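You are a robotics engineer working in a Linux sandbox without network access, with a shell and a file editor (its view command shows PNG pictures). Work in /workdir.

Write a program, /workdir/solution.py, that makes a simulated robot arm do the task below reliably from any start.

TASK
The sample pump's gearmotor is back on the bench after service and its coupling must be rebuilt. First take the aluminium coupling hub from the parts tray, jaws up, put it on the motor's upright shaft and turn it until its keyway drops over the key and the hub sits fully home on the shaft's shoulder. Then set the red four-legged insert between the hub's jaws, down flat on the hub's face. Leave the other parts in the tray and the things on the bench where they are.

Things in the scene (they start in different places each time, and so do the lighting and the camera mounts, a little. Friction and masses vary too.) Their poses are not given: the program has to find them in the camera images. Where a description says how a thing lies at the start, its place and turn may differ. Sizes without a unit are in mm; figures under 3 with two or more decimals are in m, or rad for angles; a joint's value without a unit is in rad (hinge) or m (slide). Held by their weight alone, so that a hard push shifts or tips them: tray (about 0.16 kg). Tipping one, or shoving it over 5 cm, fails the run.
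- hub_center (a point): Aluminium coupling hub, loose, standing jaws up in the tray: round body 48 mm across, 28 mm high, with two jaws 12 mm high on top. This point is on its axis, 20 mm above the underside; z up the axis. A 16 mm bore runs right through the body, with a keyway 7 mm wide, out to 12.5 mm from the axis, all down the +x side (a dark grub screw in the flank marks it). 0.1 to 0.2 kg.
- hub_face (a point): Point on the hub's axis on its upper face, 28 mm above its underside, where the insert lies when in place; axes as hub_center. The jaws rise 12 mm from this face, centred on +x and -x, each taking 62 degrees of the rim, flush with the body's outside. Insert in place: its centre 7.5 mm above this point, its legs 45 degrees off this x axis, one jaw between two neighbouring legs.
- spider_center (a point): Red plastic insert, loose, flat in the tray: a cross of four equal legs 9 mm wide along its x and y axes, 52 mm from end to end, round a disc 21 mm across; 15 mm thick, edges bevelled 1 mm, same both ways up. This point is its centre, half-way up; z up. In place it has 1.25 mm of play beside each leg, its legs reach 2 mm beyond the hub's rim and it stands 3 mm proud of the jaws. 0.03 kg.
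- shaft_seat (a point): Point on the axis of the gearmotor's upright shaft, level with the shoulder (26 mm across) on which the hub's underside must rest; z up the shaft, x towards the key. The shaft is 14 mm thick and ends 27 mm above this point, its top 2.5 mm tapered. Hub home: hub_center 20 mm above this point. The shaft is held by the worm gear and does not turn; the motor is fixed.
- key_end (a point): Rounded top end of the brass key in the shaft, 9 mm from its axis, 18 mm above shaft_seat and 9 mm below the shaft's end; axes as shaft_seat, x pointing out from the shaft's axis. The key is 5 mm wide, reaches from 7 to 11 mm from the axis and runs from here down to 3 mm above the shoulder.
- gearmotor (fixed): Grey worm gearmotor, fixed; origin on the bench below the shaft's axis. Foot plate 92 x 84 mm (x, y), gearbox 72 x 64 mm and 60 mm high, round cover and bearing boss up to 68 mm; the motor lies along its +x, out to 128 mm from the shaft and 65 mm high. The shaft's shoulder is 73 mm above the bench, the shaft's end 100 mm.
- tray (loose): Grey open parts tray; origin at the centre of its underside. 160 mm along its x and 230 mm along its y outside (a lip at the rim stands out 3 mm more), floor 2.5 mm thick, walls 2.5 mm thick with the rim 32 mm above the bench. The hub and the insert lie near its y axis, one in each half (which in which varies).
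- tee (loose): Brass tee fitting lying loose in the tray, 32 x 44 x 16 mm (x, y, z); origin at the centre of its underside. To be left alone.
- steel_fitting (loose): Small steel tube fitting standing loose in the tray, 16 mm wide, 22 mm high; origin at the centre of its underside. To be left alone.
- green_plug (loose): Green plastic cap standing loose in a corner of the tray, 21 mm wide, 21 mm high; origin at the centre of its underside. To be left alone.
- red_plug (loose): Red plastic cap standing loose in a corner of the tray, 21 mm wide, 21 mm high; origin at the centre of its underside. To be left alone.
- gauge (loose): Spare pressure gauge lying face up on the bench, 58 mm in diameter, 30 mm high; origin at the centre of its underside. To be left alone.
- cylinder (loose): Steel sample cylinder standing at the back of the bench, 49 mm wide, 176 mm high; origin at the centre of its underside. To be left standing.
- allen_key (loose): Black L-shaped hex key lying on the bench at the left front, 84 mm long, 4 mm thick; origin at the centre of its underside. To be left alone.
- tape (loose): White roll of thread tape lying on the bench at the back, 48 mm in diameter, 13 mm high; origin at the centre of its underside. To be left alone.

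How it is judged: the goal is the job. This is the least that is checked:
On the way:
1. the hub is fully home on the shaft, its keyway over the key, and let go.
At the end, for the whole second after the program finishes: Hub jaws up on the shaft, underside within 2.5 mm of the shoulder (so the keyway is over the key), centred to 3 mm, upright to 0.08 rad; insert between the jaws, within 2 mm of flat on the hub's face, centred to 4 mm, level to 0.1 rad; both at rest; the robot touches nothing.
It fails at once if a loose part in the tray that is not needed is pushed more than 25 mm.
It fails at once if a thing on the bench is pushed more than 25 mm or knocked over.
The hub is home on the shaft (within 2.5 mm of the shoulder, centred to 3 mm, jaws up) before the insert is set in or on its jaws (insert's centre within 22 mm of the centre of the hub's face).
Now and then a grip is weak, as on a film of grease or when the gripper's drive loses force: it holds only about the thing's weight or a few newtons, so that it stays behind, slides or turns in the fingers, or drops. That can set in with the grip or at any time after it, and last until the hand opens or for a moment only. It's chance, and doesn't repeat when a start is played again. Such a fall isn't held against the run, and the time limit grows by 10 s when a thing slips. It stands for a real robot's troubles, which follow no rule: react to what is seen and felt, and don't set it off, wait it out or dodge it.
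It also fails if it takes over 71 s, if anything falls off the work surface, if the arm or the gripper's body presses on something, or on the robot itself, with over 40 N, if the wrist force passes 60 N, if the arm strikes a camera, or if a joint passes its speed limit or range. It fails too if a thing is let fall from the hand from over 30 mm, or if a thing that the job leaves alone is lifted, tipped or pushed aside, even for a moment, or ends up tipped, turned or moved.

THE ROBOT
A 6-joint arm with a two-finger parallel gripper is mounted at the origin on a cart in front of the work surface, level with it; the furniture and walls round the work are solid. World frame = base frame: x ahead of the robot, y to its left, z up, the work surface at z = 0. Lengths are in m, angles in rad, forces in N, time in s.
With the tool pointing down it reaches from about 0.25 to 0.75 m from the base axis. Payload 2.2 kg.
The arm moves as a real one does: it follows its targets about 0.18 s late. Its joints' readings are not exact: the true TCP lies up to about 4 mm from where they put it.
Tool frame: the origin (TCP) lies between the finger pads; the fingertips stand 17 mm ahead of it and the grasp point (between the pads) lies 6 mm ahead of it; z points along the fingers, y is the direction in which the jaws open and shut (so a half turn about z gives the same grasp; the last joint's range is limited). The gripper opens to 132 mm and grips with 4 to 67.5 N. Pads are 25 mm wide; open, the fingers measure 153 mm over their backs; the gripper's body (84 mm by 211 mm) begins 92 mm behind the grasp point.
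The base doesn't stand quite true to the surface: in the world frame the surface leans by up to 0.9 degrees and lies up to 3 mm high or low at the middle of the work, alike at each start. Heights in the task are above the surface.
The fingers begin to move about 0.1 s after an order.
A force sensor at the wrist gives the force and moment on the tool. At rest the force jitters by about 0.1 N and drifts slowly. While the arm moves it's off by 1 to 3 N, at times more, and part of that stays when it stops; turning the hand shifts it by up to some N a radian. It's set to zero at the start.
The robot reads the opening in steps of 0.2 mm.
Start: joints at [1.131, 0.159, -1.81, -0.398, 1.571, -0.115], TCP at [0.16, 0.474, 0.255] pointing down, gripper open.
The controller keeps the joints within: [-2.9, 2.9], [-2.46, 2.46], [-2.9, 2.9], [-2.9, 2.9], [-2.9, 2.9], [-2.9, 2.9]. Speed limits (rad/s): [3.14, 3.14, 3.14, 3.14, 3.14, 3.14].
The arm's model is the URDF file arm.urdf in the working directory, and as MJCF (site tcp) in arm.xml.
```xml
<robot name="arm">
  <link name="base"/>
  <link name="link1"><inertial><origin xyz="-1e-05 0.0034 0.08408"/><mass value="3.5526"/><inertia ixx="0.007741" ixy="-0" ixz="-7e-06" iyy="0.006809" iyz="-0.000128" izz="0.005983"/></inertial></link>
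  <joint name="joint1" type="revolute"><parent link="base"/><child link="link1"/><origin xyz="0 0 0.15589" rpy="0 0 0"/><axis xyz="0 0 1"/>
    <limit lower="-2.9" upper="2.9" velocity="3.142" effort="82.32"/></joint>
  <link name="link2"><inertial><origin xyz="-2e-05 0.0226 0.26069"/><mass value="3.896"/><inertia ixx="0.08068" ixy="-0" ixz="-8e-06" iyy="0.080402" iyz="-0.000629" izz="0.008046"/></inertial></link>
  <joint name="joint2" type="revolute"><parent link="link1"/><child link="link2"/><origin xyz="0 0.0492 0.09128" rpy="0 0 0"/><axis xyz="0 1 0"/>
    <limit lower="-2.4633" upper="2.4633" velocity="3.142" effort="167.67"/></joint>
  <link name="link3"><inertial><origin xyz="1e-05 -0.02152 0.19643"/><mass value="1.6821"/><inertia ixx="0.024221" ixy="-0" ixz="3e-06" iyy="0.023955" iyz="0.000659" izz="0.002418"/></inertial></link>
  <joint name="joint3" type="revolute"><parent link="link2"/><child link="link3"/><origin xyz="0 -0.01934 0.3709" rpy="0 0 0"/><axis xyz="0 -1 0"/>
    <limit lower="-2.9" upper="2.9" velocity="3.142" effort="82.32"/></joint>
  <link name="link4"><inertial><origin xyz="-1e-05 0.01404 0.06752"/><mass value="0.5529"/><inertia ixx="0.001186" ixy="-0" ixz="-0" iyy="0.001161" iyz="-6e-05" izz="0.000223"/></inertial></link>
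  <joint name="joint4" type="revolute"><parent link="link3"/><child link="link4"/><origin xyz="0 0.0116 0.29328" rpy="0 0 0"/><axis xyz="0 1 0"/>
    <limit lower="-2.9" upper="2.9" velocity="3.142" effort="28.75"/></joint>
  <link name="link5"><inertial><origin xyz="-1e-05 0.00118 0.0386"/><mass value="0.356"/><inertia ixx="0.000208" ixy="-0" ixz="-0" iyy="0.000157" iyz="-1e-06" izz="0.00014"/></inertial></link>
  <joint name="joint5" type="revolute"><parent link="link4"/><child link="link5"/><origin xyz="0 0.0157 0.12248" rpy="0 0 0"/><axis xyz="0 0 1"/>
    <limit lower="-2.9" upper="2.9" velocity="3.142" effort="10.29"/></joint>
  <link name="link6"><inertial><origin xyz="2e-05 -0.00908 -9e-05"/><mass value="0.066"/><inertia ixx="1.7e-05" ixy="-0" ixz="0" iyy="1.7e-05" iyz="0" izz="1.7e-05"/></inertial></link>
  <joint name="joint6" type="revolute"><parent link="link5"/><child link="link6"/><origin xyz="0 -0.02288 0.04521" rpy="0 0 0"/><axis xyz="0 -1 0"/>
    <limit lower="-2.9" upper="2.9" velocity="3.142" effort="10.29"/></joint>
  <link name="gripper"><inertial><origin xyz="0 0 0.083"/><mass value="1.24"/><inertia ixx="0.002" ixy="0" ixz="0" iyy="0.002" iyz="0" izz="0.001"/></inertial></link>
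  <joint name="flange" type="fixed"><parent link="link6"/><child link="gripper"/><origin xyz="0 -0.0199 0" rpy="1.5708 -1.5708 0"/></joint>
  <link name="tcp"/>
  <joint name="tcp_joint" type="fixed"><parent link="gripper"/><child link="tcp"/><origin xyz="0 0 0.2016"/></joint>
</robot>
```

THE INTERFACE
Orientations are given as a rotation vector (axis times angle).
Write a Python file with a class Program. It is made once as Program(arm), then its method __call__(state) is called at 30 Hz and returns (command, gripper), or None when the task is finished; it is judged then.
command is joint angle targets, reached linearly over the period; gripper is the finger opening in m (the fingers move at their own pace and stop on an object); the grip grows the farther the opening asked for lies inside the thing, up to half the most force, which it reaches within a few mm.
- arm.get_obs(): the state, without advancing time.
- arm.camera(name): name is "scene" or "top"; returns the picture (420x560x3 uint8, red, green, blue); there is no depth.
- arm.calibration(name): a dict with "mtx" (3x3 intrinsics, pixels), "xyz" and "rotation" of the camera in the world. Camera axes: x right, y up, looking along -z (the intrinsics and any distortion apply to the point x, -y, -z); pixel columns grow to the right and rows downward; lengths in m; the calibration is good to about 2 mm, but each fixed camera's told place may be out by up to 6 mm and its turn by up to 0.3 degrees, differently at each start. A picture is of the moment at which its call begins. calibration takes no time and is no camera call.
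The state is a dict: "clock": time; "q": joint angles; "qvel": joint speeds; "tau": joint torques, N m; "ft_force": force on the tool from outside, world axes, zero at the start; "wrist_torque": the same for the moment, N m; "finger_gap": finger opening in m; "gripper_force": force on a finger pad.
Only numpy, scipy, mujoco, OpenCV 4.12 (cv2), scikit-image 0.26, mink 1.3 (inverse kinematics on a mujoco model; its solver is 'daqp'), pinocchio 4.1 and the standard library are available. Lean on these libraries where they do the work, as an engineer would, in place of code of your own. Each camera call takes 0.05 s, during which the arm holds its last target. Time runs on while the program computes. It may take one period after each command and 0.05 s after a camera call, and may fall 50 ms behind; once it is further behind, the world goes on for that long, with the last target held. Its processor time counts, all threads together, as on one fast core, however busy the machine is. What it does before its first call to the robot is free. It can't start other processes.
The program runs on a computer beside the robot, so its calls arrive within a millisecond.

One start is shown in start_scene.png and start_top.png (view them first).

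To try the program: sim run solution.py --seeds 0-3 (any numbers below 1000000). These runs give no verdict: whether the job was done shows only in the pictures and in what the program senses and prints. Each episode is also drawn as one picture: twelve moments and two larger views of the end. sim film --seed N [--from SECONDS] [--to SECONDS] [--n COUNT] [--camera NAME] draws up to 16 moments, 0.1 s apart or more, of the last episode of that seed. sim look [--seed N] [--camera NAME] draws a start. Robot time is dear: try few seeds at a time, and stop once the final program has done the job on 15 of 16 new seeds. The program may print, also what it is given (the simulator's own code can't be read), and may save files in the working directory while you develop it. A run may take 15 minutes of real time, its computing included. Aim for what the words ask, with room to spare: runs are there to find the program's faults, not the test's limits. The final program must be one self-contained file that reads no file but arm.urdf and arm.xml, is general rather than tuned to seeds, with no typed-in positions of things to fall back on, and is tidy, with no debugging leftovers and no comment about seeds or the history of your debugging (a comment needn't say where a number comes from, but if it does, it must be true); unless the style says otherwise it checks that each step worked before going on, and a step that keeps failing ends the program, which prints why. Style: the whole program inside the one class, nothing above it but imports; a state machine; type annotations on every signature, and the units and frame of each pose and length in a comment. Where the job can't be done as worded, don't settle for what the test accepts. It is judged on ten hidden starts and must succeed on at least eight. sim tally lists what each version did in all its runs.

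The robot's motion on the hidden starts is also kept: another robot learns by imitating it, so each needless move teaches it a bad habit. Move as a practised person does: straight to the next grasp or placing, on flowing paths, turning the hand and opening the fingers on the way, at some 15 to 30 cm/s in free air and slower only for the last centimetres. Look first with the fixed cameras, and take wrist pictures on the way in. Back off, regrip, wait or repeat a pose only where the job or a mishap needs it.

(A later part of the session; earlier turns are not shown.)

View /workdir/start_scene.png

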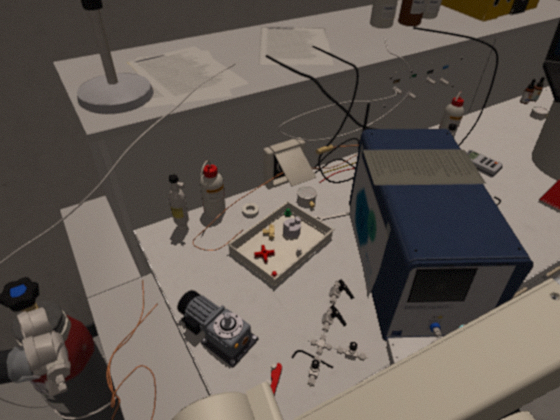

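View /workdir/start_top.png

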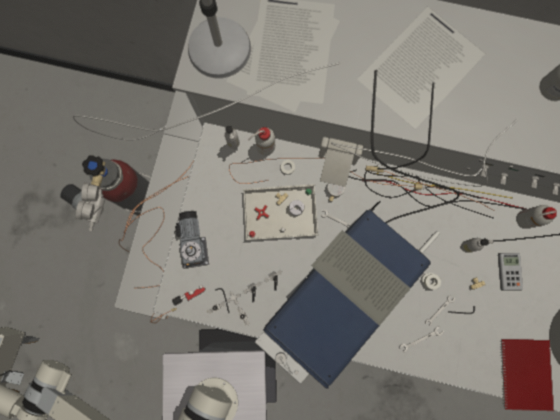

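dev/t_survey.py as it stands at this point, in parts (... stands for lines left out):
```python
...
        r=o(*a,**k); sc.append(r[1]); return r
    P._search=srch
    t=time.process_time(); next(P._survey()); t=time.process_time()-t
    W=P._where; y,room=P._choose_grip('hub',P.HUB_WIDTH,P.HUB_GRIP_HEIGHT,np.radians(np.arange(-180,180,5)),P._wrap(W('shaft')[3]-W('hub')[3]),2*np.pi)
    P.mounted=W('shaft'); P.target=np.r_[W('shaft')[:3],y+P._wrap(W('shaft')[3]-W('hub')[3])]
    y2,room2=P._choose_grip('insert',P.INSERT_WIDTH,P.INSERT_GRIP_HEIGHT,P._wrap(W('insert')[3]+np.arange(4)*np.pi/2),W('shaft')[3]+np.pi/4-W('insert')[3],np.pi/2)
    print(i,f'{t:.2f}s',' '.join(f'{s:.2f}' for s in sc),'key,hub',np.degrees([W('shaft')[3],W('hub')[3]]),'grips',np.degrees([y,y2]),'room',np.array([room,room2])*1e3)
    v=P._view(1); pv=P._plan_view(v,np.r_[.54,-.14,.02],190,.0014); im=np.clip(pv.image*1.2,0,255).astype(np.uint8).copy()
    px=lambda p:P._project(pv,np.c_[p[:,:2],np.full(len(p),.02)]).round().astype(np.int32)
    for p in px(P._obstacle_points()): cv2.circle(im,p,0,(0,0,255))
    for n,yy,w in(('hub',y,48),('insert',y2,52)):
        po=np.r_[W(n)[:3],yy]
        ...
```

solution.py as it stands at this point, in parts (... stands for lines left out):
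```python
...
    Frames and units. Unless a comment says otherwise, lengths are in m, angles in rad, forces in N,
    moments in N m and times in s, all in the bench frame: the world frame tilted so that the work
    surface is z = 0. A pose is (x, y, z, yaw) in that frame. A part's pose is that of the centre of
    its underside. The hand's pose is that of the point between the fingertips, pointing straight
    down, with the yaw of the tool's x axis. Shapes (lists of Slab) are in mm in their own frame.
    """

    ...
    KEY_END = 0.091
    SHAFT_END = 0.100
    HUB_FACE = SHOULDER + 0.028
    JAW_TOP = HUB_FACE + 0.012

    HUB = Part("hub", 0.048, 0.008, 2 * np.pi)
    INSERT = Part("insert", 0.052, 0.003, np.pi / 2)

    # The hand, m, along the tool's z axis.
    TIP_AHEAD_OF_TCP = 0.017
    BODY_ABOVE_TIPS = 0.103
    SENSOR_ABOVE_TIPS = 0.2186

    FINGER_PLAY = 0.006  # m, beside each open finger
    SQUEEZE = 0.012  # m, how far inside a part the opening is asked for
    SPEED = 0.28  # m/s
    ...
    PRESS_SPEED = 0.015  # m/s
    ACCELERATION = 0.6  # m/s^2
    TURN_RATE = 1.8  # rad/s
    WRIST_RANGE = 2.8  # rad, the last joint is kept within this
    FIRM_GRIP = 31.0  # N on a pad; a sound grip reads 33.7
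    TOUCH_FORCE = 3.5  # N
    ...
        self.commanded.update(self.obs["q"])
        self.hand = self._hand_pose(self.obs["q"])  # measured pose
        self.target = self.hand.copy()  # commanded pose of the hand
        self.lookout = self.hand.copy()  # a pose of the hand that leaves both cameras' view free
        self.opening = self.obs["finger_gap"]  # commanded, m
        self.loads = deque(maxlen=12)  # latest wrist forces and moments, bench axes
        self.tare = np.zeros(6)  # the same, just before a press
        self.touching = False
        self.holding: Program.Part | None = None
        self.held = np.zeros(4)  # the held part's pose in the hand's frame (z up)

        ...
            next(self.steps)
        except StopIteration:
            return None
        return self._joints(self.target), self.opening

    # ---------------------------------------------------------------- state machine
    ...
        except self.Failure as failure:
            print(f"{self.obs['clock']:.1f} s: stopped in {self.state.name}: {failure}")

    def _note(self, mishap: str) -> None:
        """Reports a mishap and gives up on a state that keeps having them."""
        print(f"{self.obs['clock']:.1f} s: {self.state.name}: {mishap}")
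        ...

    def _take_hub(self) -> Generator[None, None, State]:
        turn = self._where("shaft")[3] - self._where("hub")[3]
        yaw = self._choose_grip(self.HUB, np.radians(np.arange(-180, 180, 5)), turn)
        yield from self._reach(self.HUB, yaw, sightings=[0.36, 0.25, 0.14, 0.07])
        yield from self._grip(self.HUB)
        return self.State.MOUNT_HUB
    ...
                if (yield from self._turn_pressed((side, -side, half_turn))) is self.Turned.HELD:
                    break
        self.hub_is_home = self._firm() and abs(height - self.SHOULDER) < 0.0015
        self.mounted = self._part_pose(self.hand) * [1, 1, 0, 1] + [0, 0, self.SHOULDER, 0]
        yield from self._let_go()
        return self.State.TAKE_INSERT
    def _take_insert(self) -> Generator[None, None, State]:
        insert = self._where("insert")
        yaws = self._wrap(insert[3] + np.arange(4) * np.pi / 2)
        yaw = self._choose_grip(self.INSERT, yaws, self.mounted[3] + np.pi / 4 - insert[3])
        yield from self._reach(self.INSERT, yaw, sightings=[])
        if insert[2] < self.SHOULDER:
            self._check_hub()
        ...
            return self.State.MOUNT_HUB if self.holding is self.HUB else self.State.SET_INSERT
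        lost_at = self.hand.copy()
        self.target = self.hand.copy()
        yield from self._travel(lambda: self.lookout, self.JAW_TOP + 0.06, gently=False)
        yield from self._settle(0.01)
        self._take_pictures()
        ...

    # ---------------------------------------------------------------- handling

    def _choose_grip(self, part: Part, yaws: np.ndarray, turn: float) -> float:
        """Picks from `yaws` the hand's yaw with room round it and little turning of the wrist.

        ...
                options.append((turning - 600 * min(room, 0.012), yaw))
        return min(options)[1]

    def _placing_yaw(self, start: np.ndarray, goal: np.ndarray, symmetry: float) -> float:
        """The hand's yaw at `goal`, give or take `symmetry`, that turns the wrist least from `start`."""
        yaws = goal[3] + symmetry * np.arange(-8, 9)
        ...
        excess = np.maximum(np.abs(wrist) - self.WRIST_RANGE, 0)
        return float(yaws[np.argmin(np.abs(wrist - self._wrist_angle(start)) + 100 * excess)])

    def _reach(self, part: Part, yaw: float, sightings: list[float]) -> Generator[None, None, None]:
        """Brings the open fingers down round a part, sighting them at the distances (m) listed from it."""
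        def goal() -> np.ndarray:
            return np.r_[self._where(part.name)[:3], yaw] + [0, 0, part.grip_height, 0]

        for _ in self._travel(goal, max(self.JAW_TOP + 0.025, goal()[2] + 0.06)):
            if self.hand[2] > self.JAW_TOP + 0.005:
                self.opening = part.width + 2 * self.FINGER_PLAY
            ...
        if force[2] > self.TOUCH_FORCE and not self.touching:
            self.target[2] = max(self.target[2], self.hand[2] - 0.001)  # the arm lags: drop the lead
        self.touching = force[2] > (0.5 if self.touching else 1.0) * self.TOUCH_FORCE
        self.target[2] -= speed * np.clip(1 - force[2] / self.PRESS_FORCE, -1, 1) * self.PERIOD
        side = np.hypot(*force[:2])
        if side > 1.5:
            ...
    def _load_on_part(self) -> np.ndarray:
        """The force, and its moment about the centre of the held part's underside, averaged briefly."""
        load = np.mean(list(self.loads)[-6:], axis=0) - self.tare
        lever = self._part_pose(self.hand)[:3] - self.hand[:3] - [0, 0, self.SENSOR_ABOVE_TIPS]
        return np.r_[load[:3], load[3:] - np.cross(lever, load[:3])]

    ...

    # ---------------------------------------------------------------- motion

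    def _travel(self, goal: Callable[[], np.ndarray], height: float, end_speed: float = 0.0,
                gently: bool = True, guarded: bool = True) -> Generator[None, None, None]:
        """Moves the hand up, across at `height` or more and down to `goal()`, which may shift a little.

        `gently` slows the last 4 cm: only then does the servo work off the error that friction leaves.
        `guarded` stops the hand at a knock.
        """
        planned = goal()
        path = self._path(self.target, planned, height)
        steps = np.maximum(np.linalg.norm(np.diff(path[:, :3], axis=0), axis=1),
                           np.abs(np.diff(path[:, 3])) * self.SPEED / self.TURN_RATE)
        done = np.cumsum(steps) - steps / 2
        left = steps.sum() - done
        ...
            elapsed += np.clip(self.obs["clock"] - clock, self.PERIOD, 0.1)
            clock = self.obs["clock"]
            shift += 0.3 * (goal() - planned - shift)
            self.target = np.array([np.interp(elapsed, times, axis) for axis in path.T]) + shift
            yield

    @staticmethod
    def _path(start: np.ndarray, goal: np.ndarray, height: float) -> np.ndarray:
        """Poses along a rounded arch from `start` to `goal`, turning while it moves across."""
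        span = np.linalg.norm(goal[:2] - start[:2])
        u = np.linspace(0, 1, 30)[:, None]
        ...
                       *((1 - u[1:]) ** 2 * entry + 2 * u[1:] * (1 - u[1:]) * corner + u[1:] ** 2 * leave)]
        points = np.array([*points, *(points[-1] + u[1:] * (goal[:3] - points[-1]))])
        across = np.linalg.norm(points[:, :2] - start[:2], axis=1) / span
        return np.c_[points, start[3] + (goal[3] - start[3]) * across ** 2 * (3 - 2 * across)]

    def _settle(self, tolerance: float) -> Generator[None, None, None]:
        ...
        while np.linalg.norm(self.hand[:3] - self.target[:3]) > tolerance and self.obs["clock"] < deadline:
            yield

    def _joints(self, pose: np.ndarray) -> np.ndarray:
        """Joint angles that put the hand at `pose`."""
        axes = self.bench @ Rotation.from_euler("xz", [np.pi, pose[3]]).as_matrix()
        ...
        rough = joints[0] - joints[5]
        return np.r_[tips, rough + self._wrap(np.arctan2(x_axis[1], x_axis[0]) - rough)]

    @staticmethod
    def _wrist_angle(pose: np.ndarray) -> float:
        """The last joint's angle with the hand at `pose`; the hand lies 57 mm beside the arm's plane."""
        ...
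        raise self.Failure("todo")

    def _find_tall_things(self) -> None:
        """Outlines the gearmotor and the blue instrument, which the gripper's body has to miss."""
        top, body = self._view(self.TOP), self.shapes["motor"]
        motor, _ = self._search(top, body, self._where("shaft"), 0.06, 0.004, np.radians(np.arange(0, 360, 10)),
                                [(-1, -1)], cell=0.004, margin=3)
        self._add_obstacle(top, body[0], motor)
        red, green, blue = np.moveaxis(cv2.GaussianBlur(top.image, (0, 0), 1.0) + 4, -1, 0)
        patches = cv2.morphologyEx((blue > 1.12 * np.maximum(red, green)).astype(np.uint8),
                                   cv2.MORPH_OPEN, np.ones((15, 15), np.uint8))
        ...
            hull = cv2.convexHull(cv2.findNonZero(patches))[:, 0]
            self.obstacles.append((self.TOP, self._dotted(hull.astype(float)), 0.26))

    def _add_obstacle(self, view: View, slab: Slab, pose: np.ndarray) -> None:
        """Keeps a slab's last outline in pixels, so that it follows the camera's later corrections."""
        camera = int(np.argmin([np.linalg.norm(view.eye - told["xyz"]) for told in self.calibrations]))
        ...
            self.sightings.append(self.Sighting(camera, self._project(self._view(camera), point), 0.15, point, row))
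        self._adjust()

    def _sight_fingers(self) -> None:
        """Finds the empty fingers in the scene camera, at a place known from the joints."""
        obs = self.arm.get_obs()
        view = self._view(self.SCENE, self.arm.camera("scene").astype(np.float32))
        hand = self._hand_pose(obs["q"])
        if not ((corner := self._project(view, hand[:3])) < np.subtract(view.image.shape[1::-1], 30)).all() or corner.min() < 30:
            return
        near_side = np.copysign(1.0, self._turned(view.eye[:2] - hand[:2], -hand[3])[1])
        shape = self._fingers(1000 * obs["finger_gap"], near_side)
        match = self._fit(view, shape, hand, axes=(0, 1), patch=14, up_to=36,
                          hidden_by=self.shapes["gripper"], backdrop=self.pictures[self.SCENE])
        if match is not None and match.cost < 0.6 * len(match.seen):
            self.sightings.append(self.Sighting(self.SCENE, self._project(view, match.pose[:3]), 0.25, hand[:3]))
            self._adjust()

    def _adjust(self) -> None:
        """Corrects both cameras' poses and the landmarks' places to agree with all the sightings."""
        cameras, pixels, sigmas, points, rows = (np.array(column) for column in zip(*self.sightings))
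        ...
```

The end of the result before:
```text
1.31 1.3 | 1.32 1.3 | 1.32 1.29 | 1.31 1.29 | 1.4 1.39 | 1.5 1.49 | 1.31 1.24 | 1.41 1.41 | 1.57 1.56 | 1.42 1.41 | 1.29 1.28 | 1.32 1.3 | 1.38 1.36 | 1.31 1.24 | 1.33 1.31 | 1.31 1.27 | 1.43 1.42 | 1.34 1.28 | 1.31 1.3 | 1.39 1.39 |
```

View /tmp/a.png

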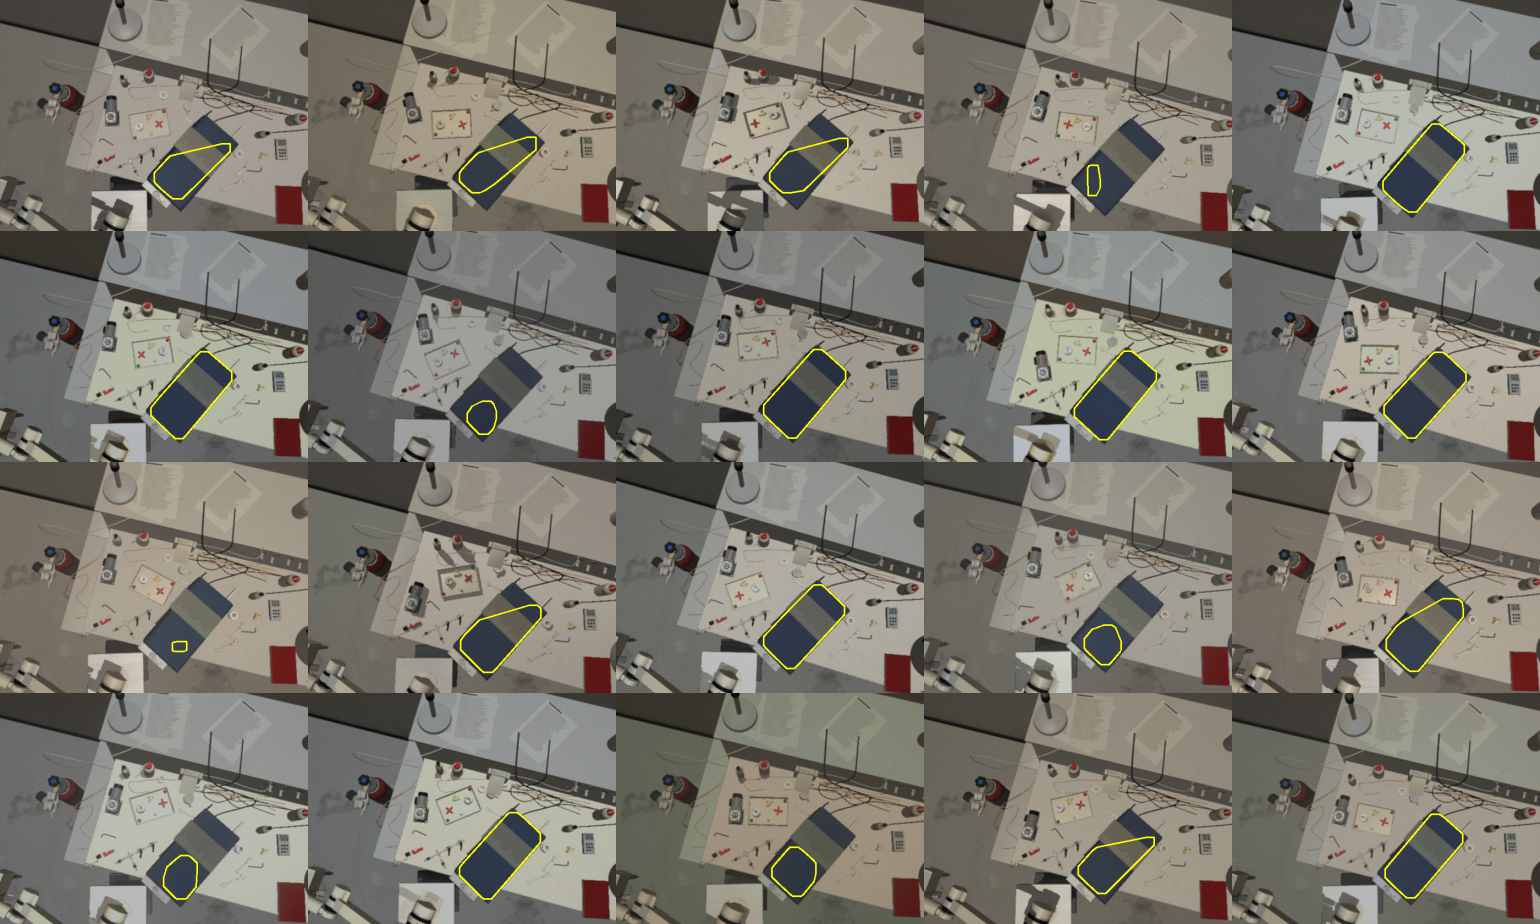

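```bash
cd /workdir; sim film --seed 9 --from 4.6 --to 4.83 --n 2 --camera top;  sim film --seed 10 --from 12.1 --to 12.33 --n 2 --camera top; ls -t pics | head -3
```

View /workdir/pics/film_31_9.png

View /workdir/pics/film_31_10.png

```text
picture: /workdir/pics/part_1_9.png
picture: /workdir/pics/part_2_10.png
part_2_10.png
part_1_9.png
film_31_11.png
```

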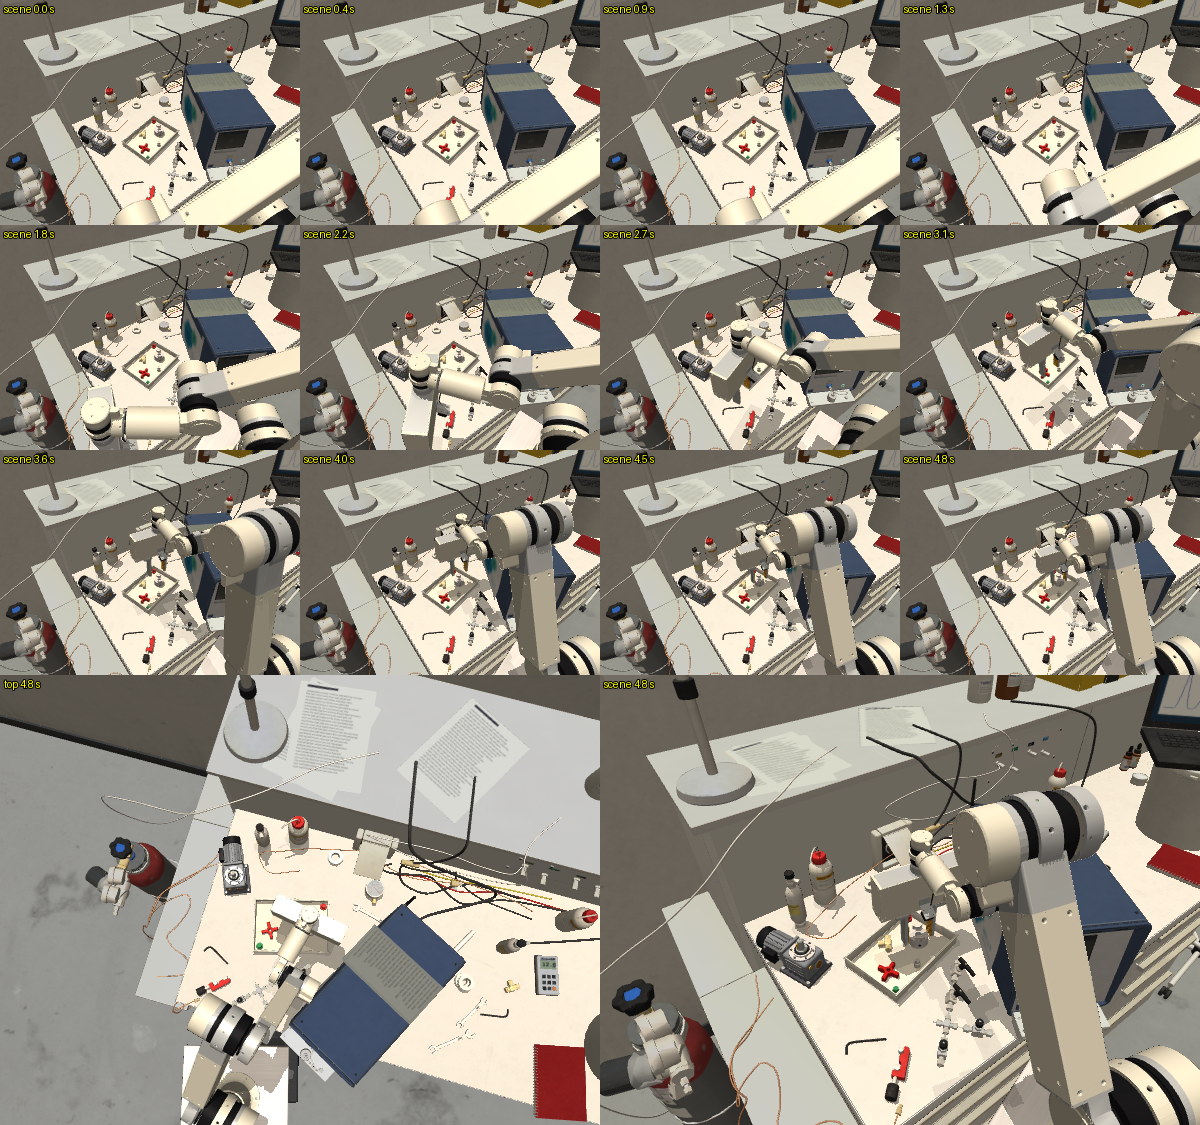

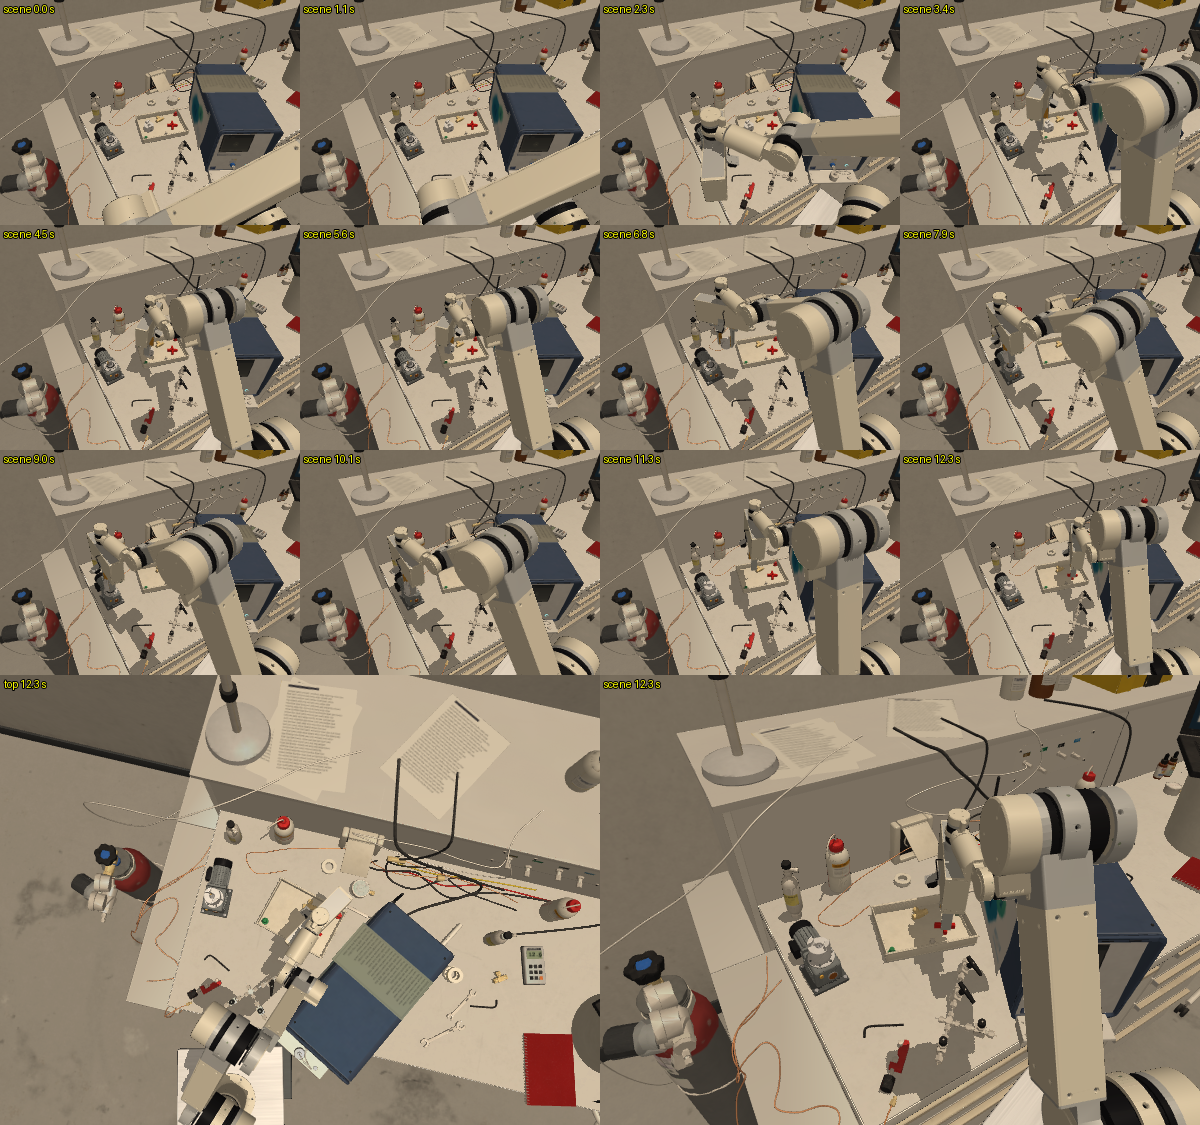

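```bash
cd /workdir; cat > dev/ed.py <<'E'
class Ed:
    def __init__(e,f='/workdir/solution.py'): e.f=f; e.s=open(f).read()
    def rep(e,a,b):
        assert e.s.count(a)==1,(e.s.count(a),a); e.s=e.s.replace(a,b)
    def between(e,a,b,new):
        i=e.s.index(a); j=e.s.index(b,i); e.s=e.s[:i]+new+e.s[j:]
    def save(e): open(e.f,'w').write(e.s)
E
python - <<'E'
import sys; sys.path.insert(0,'dev')
from ed import Ed
e=Ed()
e.between('    def _choose_grip(','    def _placing_yaw','''    def _choose_grip(self, part: Part, yaws: np.ndarray, turn: float) -> tuple[float, float]:
        """Picks the hand's yaw, from `yaws`, and its lean: room all round, little turning, little lean.

        `turn` is how far the part has to be turned between here and its place on the shaft.
        """
        shaft, obstacles = self._where("shaft"), self._obstacle_points(part)
        options = []
        for yaw in yaws:
            grip = self._grip_pose(part, yaw, 0.0)
            place = np.r_[shaft[:2], self.SHAFT_END, yaw + turn]
            place[3] = self._placing_yaw(grip, place, part.symmetry)
            now, taking, placing = (self._wrist_angle(hand) for hand in (self.target, grip, place))
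            if abs(taking) > self.WRIST_RANGE:
                continue
            turning = abs(taking - now) + abs(placing - taking) + 10 * max(abs(placing) - 2.1, 0)
            for lean in self.LEANS:
                room = self._room(self._grip_pose(part, yaw, lean), lean, part.width, obstacles)
                stretch = np.linalg.norm(self._wrist_housing(place, lean)[0] - [0, 0, 0.247])  # from the shoulder
                awkward = 6 * abs(lean) + 3 * max(-lean, 0) + 50 * max(0.26 - stretch, stretch - 0.63, 0)
                options.append((turning + awkward - 600 * min(room, self.ENOUGH_ROOM), yaw, lean))
                if room > self.ENOUGH_ROOM:
                    break
        return min(options)[1:]

    def _grip_pose(self, part: Part, yaw: float, lean: float) -> np.ndarray:
        """The hand's pose round a part; higher with a lean, which dips one corner of the fingertips."""
        return np.r_[self._where(part.name)[:3], yaw] + [0, 0, part.grip_height + 0.013 * abs(np.sin(lean)), 0]

    def _room(self, hand: np.ndarray, lean: float, width: float, obstacles: np.ndarray) -> float:
        """The least distance (m) from the `obstacles` of the hand, opened for `width` (m), and the wrist."""
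        x, y = self._turned(obstacles[:, :2] - hand[:2], -hand[3]).T
        heights, slope = obstacles[:, 2] - hand[2], np.tan(lean)
        finger = width / 2 + self.FINGER_PLAY + 0.005
        room = 1.0
        # Boxes in the hand's frame, m: middle in x and |y|, half sizes in x and y, bottom, top.
        for mid_x, mid_y, half_x, half_y, bottom, top in ((0, finger, 0.013, 0.0055, 0, self.BODY_ABOVE_TIPS),
                                                          (-0.01, 0, 0.052, 0.106, self.BODY_ABOVE_TIPS, 0.2)):
            reached = np.clip(heights, bottom, top)
            beside = np.abs(x - mid_x - slope * (bottom + reached) / 2) - half_x - abs(slope) * (reached - bottom) / 2
            gaps = np.hypot(np.maximum(beside, 0), np.maximum(np.abs(np.abs(y) - mid_y) - half_y, 0))
            room = min(room, gaps[heights > bottom - 0.004 - half_x * abs(slope)].min(initial=1.0))
        centre, axis = self._wrist_housing(hand, lean)
        offsets = np.minimum(obstacles - centre, [np.inf, np.inf, 0])
        along = offsets @ axis
        across = np.linalg.norm(offsets - np.outer(along, axis), axis=1)
        gaps = np.hypot(np.maximum(np.abs(along) - 0.07, 0), np.maximum(across - 0.045, 0))
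        return min(room, gaps.min() - 0.006)

    def _wrist_housing(self, hand: np.ndarray, lean: float) -> tuple[np.ndarray, np.ndarray]:
        """Centre (m, bench frame) and axis of joint 4's housing, a drum 0.14 m long and 0.09 m thick."""
        up = self._up(hand[3], lean)
        wrist = hand[:3] + self.WRIST_ABOVE_TIPS * up
        heading = self._wrist_angle(np.r_[wrist, 0])
        left = np.array([-np.sin(heading), np.cos(heading), 0])
        ahead = np.cross(left, up)
        return wrist - 0.168 * ahead / np.linalg.norm(ahead) - 0.043 * left, left

    @staticmethod
    def _up(yaw: float, lean: float) -> np.ndarray:
        """The direction from the fingertips to the wrist, bench axes."""
        return np.array([np.sin(lean) * np.cos(yaw), np.sin(lean) * np.sin(yaw), np.cos(lean)])

''')
e.rep('''        yaw = self._choose_grip(self.HUB, np.radians(np.arange(-180, 180, 5)), turn)
        yield from self._reach(self.HUB, yaw, sightings''','''        yaw, lean = self._choose_grip(self.HUB, np.radians(np.arange(-180, 180, 10)), turn)
        yield from self._reach(self.HUB, yaw, lean, sightings''')
e.rep('''        yaw = self._choose_grip(self.INSERT,''','''        yaw, lean = self._choose_grip(self.INSERT,''')
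e.rep('self._reach(self.INSERT, yaw, sightings','self._reach(self.INSERT, yaw, lean, sightings')
e.rep('def _reach(self, part: Part, yaw: float, sightings','def _reach(self, part: Part, yaw: float, lean: float, sightings')
e.rep('''            return np.r_[self._where(part.name)[:3], yaw] + [0, 0, part.grip_height, 0]

        for _ in self._travel(goal, max(self.JAW_TOP + 0.025, goal()[2] + 0.06)):''','''            return self._grip_pose(part, yaw, lean)

        for _ in self._travel(goal, max(self.JAW_TOP + 0.03, goal()[2] + 0.06), lean=lean):''')
e.rep('''end_speed: float = 0.0,
                gently''','''lean: float | None = None,
                end_speed: float = 0.0, gently''')
e.rep('''        `gently` slows''','''        It takes up `lean`, if given, as it turns.
        `gently` slows''')
e.rep('''        path = self._path(self.target, planned, height)
''','''        path = self._path(np.r_[self.target, self.lean], np.r_[planned, self.lean if lean is None else lean], height)
''')
e.rep('''np.abs(np.diff(path[:, 3])) * self.SPEED / self.TURN_RATE)''','''np.abs(np.diff(path[:, 3:], axis=0)) @ [1, 3] * self.SPEED / self.TURN_RATE)''')
e.rep('''            self.target = np.array([np.interp(elapsed, times, axis) for axis in path.T]) + shift
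''','''            *pose, self.lean = (np.interp(elapsed, times, axis) for axis in path.T)
            self.target = pose + shift
''')
e.rep('"""Poses along a rounded arch from `start` to `goal`, turning while it moves across."""','"""Poses, each with a lean, along a rounded arch from `start` to `goal`; it turns while moving across."""')
e.rep('''        return np.c_[points, start[3] + (goal[3] - start[3]) * across ** 2 * (3 - 2 * across)]''','''        return np.c_[points, start[3:] + np.outer(across ** 2 * (3 - 2 * across), goal[3:] - start[3:])]''')
e.between('    def _joints(','    @staticmethod\n    def _wrist_angle','''    def _joints(self, pose: np.ndarray, lean: float) -> np.ndarray:
        """Joint angles that put the hand at `pose` with `lean`."""
        axes = self.bench @ Rotation.from_euler("xyz", [np.pi, lean, pose[3]]).as_matrix()
        tcp = self.bench @ pose[:3] + self.BENCH_ORIGIN - self.TIP_AHEAD_OF_TCP * axes[:, 2]
        self.reach_task.set_target(mink.SE3.from_rotation_and_translation(mink.SO3.from_matrix(axes), tcp))
        for _ in range(3):
            step = mink.solve_ik(self.commanded, [self.reach_task], 1.0, "daqp", damping=1e-9)
            self.commanded.integrate_inplace(step, 1.0)
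        return self.commanded.q.copy()

    def _hand_frame(self, joints: np.ndarray) -> np.ndarray:
        """The hand's frame in the bench frame at these joint angles; 4 x 4, m."""
        self.measured.update(joints)
        tool = self.measured.get_transform_frame_to_world("tcp", "site").as_matrix()
        frame = np.eye(4)
        frame[:3, :3] = self.bench.T @ tool[:3, :3] * [1, -1, -1]
        frame[:3, 3] = (tool[:3, 3] + self.TIP_AHEAD_OF_TCP * tool[:3, 2] - self.BENCH_ORIGIN) @ self.bench
        return frame

    def _hand_pose(self, joints: np.ndarray) -> np.ndarray:
        """The hand's pose at these joint angles; its yaw runs on past a half turn as the wrist does."""
        frame, rough = self._hand_frame(joints), joints[0] - joints[5]
        return np.r_[frame[:3, 3], rough + self._wrap(np.arctan2(-frame[0, 1], frame[1, 1]) - rough)]

''')
e.rep('self._joints(self.target), self.opening','self._joints(self.target, self.lean), self.opening')
e.rep('self.hand[:3] - [0, 0, self.SENSOR_ABOVE_TIPS]','self.hand[:3] - self.SENSOR_ABOVE_TIPS * self._up(self.hand[3], self.lean)')
e.rep('lambda: self.lookout, self.JAW_TOP + 0.06, gently','lambda: self.lookout, self.JAW_TOP + 0.06, lean=0.0, gently')
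e.between('    def _sight_fingers','    def _adjust','''    def _sight_fingers(self) -> None:
        """Finds the empty fingers in the scene camera, at a place known from the joints."""
        obs = self.arm.get_obs()
        scene = self._view(self.SCENE, self.arm.camera("scene").astype(np.float32))
        frame = self._hand_frame(obs["q"])
        view = self.View(scene.image, scene.matrix @ frame, (scene.eye - frame[:3, 3]) @ frame[:3, :3])  # hand's frame
        shape = self._fingers(1000 * obs["finger_gap"], np.copysign(1.0, view.eye[1]))
        match = self._fit(view, shape, np.zeros(4), axes=(0, 1), patch=14, up_to=36,
                          hidden_by=self.shapes["gripper"], backdrop=self.pictures[self.SCENE])
        if match is not None and match.cost < 0.6 * len(match.seen):
            self.sightings.append(self.Sighting(self.SCENE, self._project(view, match.pose[:3]), 0.25, frame[:3, 3]))
            self._adjust()

''')
e.between('        red, green, blue = np.moveaxis(cv2.GaussianBlur','    def _add_obstacle','''        white = np.percentile(self._plan_view(top, self.tray[:3], 30, 0.005).image, 70, axis=(0, 1))
        red, green, blue = np.moveaxis((cv2.GaussianBlur(top.image, (0, 0), 1.0) + 4) / white, -1, 0)
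        patches = (blue > 1.15 * np.maximum(red, green)) & (red < 0.5)
        patches = cv2.morphologyEx(patches.astype(np.uint8), cv2.MORPH_OPEN, np.ones((15, 15), np.uint8))
        if not patches.any():
            raise self.Failure("the gas analyser is not to be seen")
        corners = cv2.boxPoints(cv2.minAreaRect(cv2.findNonZero(patches)))
        self.obstacles.append((self.TOP, self._dotted(corners.astype(float)), self.ANALYSER_TOP))

''')
e.rep("and the blue instrument, which the gripper's body has to miss","and the blue gas analyser, which the hand and the wrist have to miss")
e.rep('''    JAW_TOP = HUB_FACE + 0.012
''','''    JAW_TOP = HUB_FACE + 0.012
    ANALYSER_TOP = 0.268
''')
e.rep('''    SENSOR_ABOVE_TIPS = 0.2186
''','''    SENSOR_ABOVE_TIPS = 0.2186
    WRIST_ABOVE_TIPS = 0.2614
''')
e.rep('''    SQUEEZE =''','''    ENOUGH_ROOM = 0.012  # m, between the arm and what it has to miss
    LEANS = np.radians([0, 5, -5, 10, -10, 15, -15, 20, -20, 25, -25])  # in the order tried
    SQUEEZE =''')
e.rep('WRIST_RANGE = 2.8 ','WRIST_RANGE = 2.7 ')
e.rep('''        self.lookout =''','''        self.lean = 0.0  # commanded, rad
        self.lookout =''')
e.rep('''The hand's pose is that of the point between the fingertips, pointing straight
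    down, with the yaw of the tool's x axis. Shapes''','''The hand's frame has its origin between the fingertips, x along the tool's x and
    z towards the wrist. Its pose leaves out its lean: a tilt about y, towards +x, which keeps the
    pads upright and the wrist away from the gas analyser. Shapes''')
e.rep('''        self.mounted = self._part_pose(self.hand) * [1, 1, 0, 1] + [0, 0, self.SHOULDER, 0]''','''        self.mounted = np.r_[self.landing[:2], self.SHOULDER, self._part_pose(self.hand)[3]]''')
e.rep('''        self.target[2] -= speed * np.clip(1''','''        if not self.touching:
            self.landing = self._part_pose(self.hand)
        self.target[2] -= speed * np.clip(1''')
e.rep('''        self.holding: Program''','''        self.landing = np.zeros(4)  # the held part's pose as it last touched down
        self.holding: Program''')
e.save()
w=Ed('dev/wrap.txt')
w.rep("        s.rec.append(","        if len(s.rec) and (s.rec[-1]['gripper_force']>31)!=(st['gripper_force']>31) and s.holding and st['gripper_force']<31: print('  %.1f sag %.1f'%(st['clock'],st['gripper_force']))\n        s.rec.append(")
w.rep("tare=s.tare.copy()","tare=s.tare.copy(),lean=s.lean")
w.rep("    def _note(","    def _choose_grip(s,*a):\n        r=super()._choose_grip(*a); print('  grip',a[0].name,np.degrees(r).round(),s._where(a[0].name)[:3].round(3)); return r\n    def _note(")
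w.rep("d=s._part_pose(s.hand)-ref","d=s.landing-ref")
w.save()
t=Ed('dev/t_survey.py')
t.between("    W=P._where;","    v=P._view(1)","""    W=P._where; t1=time.process_time(); y,l=P._choose_grip(P.HUB,np.radians(np.arange(-180,180,10)),W('shaft')[3]-W('hub')[3]); t1=time.process_time()-t1
    P.mounted=W('shaft')+[0,0,.073,0]; P.target=np.r_[W('shaft')[:3],y+P._wrap(W('shaft')[3]-W('hub')[3])]
    y2,l2=P._choose_grip(P.INSERT,P._wrap(W('insert')[3]+np.arange(4)*np.pi/2),W('shaft')[3]+np.pi/4-W('insert')[3])
    rooms=[P._room(P._grip_pose(p,a,b),b,p.width,P._obstacle_points(p)) for p,a,b in((P.HUB,y,l),(P.INSERT,y2,l2))]
    hs=[]
    for p in (P.HUB,P.INSERT):
        ob=P._obstacle_points(p); ob=ob[ob[:,2]>.2]; hs.append(P._room(P._grip_pose(p,-1,0),0,p.width,ob))
    ob=P._obstacle_points(P.HUB); ob=ob[ob[:,2]>.2]
    print(i,f'{t:.2f}+{t1:.2f}s',f'ins {sc[3]:.2f} hub {sc[9]:.2f}','grips',np.degrees([y,l,y2,l2]),'room',np.array(rooms)*1e3,'upright',np.array(hs)*1e3,'corner',ob[ob[:,1].argmax()][:2]*1e3,ob[ob[:,0].argmax()][:2]*1e3)
""")
t.rep("P._obstacle_points()","P._obstacle_points(P.INSERT)")
t.save()
E
OMP_NUM_THREADS=1 python dev/t_survey.py
```

```text
0 0.75+0.04s ins 0.82 hub 0.88 grips [-40.    0.   41.6  10. ] room [12.5 13.7] upright [32.4 -6. ] corner [ 229.2 -162.7] [ 554.9 -459.3]
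1 0.65+0.04s ins 0.81 hub 0.93 grips [-50.    0.   23.3  10. ] room [12.2  7.7] upright [40.6 -6. ] corner [ 232.5 -159.1] [ 552.9 -456.5]
2 0.73+0.03s ins 0.84 hub 0.60 grips [-80.    0.  -80.9   0. ] room [15.2 13.4] upright [15.2 42.7] corner [ 223.7 -154.9] [ 548.8 -451.9]
3 0.65+0.06s ins 0.84 hub 0.85 grips [ 0.  15.  71.9  0. ] room [12.1 11.2] upright [-6. 35.] corner [ 227.3 -159. ] [ 547.4 -460.6]
4 0.60+0.04s ins 0.77 hub 0.92 grips [ -70.     0.  -137.4   -5. ] room [12.4 14.2] upright [64.9  1.6] corner [ 228.1 -159.1] [ 549.3 -459.2]
5 0.67+0.05s ins 0.80 hub 0.87 grips [-10.   10.  -42.9   0. ] room [9.7 3.7] upright [-6.  40.3] corner [ 224.7 -157.6] [ 556.4 -454.7]
6 0.66+0.04s ins 0.74 hub 0.87 grips [-10.    0.  -95.4   0. ] room [15.9 14.4] upright [34.6 21.3] corner [ 227.3 -164.9] [ 552.7 -460.7]
7 0.68+0.05s ins 0.78 hub 0.91 grips [-30.    0.  -72.1   0. ] room [12.5 13. ] upright [70.2 35. ] corner [ 231.2 -159.3] [ 550.6 -461.7]
8 0.71+0.01s ins 0.78 hub 0.88 grips [ -20.     0.  -115.1  -10. ] room [15.  16.7] upright [45.3 -6. ] corner [ 231.  -161.1] [ 558.8 -463.7]
9 0.68+0.05s ins 0.81 hub 0.91 grips [-20.   15.  -76.5   0. ] room [12.3 17.2] upright [-6.  35.2] corner [ 222.5 -155.8] [ 553.  -451.9]
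10 0.68+0.04s ins 0.82 hub 0.90 grips [  20.     0.  -136.7  -20. ] room [11.8  9.6] upright [41.3 -6. ] corner [ 228.8 -161.1] [ 550.  -459.6]
11 0.70+0.04s ins 0.87 hub 0.66 grips [-30.    0.   45.1   0. ] room [18.1 10. ] upright [68.8 23.7] corner [ 221.9 -161.7] [ 545.9 -459.2]
12 0.66+0.02s ins 0.80 hub 0.91 grips [-20.    0.  -74.4   0. ] room [11.7 12.2] upright [28.8 47.5] corner [ 224.9 -159.1] [ 549.6 -456. ]
13 0.68+0.06s ins 0.78 hub 0.84 grips [ 80.    5.  -49.2   0. ] room [11.3 14.8] upright [-1.5 14.8] corner [ 228.1 -162.7] [ 549.2 -461.5]
14 0.63+0.04s ins 0.84 hub 0.84 grips [ -70.    0. -154.  -10.] room [17.3 14.1] upright [55.9 -6. ] corner [ 224.2 -156.4] [ 554.6 -451.1]
15 0.64+0.05s ins 0.78 hub 0.87 grips [-50.    0.  103.4   0. ] room [15.4 20.8] upright [76.2 29.8] corner [ 222.2 -166.7] [ 545.3 -464.9]
16 0.67+0.04s ins 0.79 hub 0.85 grips [-50.    0.  -40.4   0. ] room [20.8 14.1] upright [37.4 58.8] corner [ 222.8 -155. ] [ 552.7 -452.5]
17 0.61+0.06s ins 0.83 hub 0.88 grips [-70.    0.  -11.2  10. ] room [13.6 12. ] upright [50.2 -5.6] corner [ 233.4 -160.3] [ 551.5 -461. ]
18 0.62+0.05s ins 0.80 hub 0.88 grips [-50.    0.  -10.5   0. ] room [13.1 13.7] upright [88.1 38.7] corner [ 226.6 -159.5] [ 551.  -453.6]
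19 0.70+0.04s ins 0.77 hub 0.92 grips [  50.    0. -115.  -10.] room [11.8 19.6] upright [65.6 -4.9] corner [ 222.5 -159.2] [ 551.2 -453. ]
```

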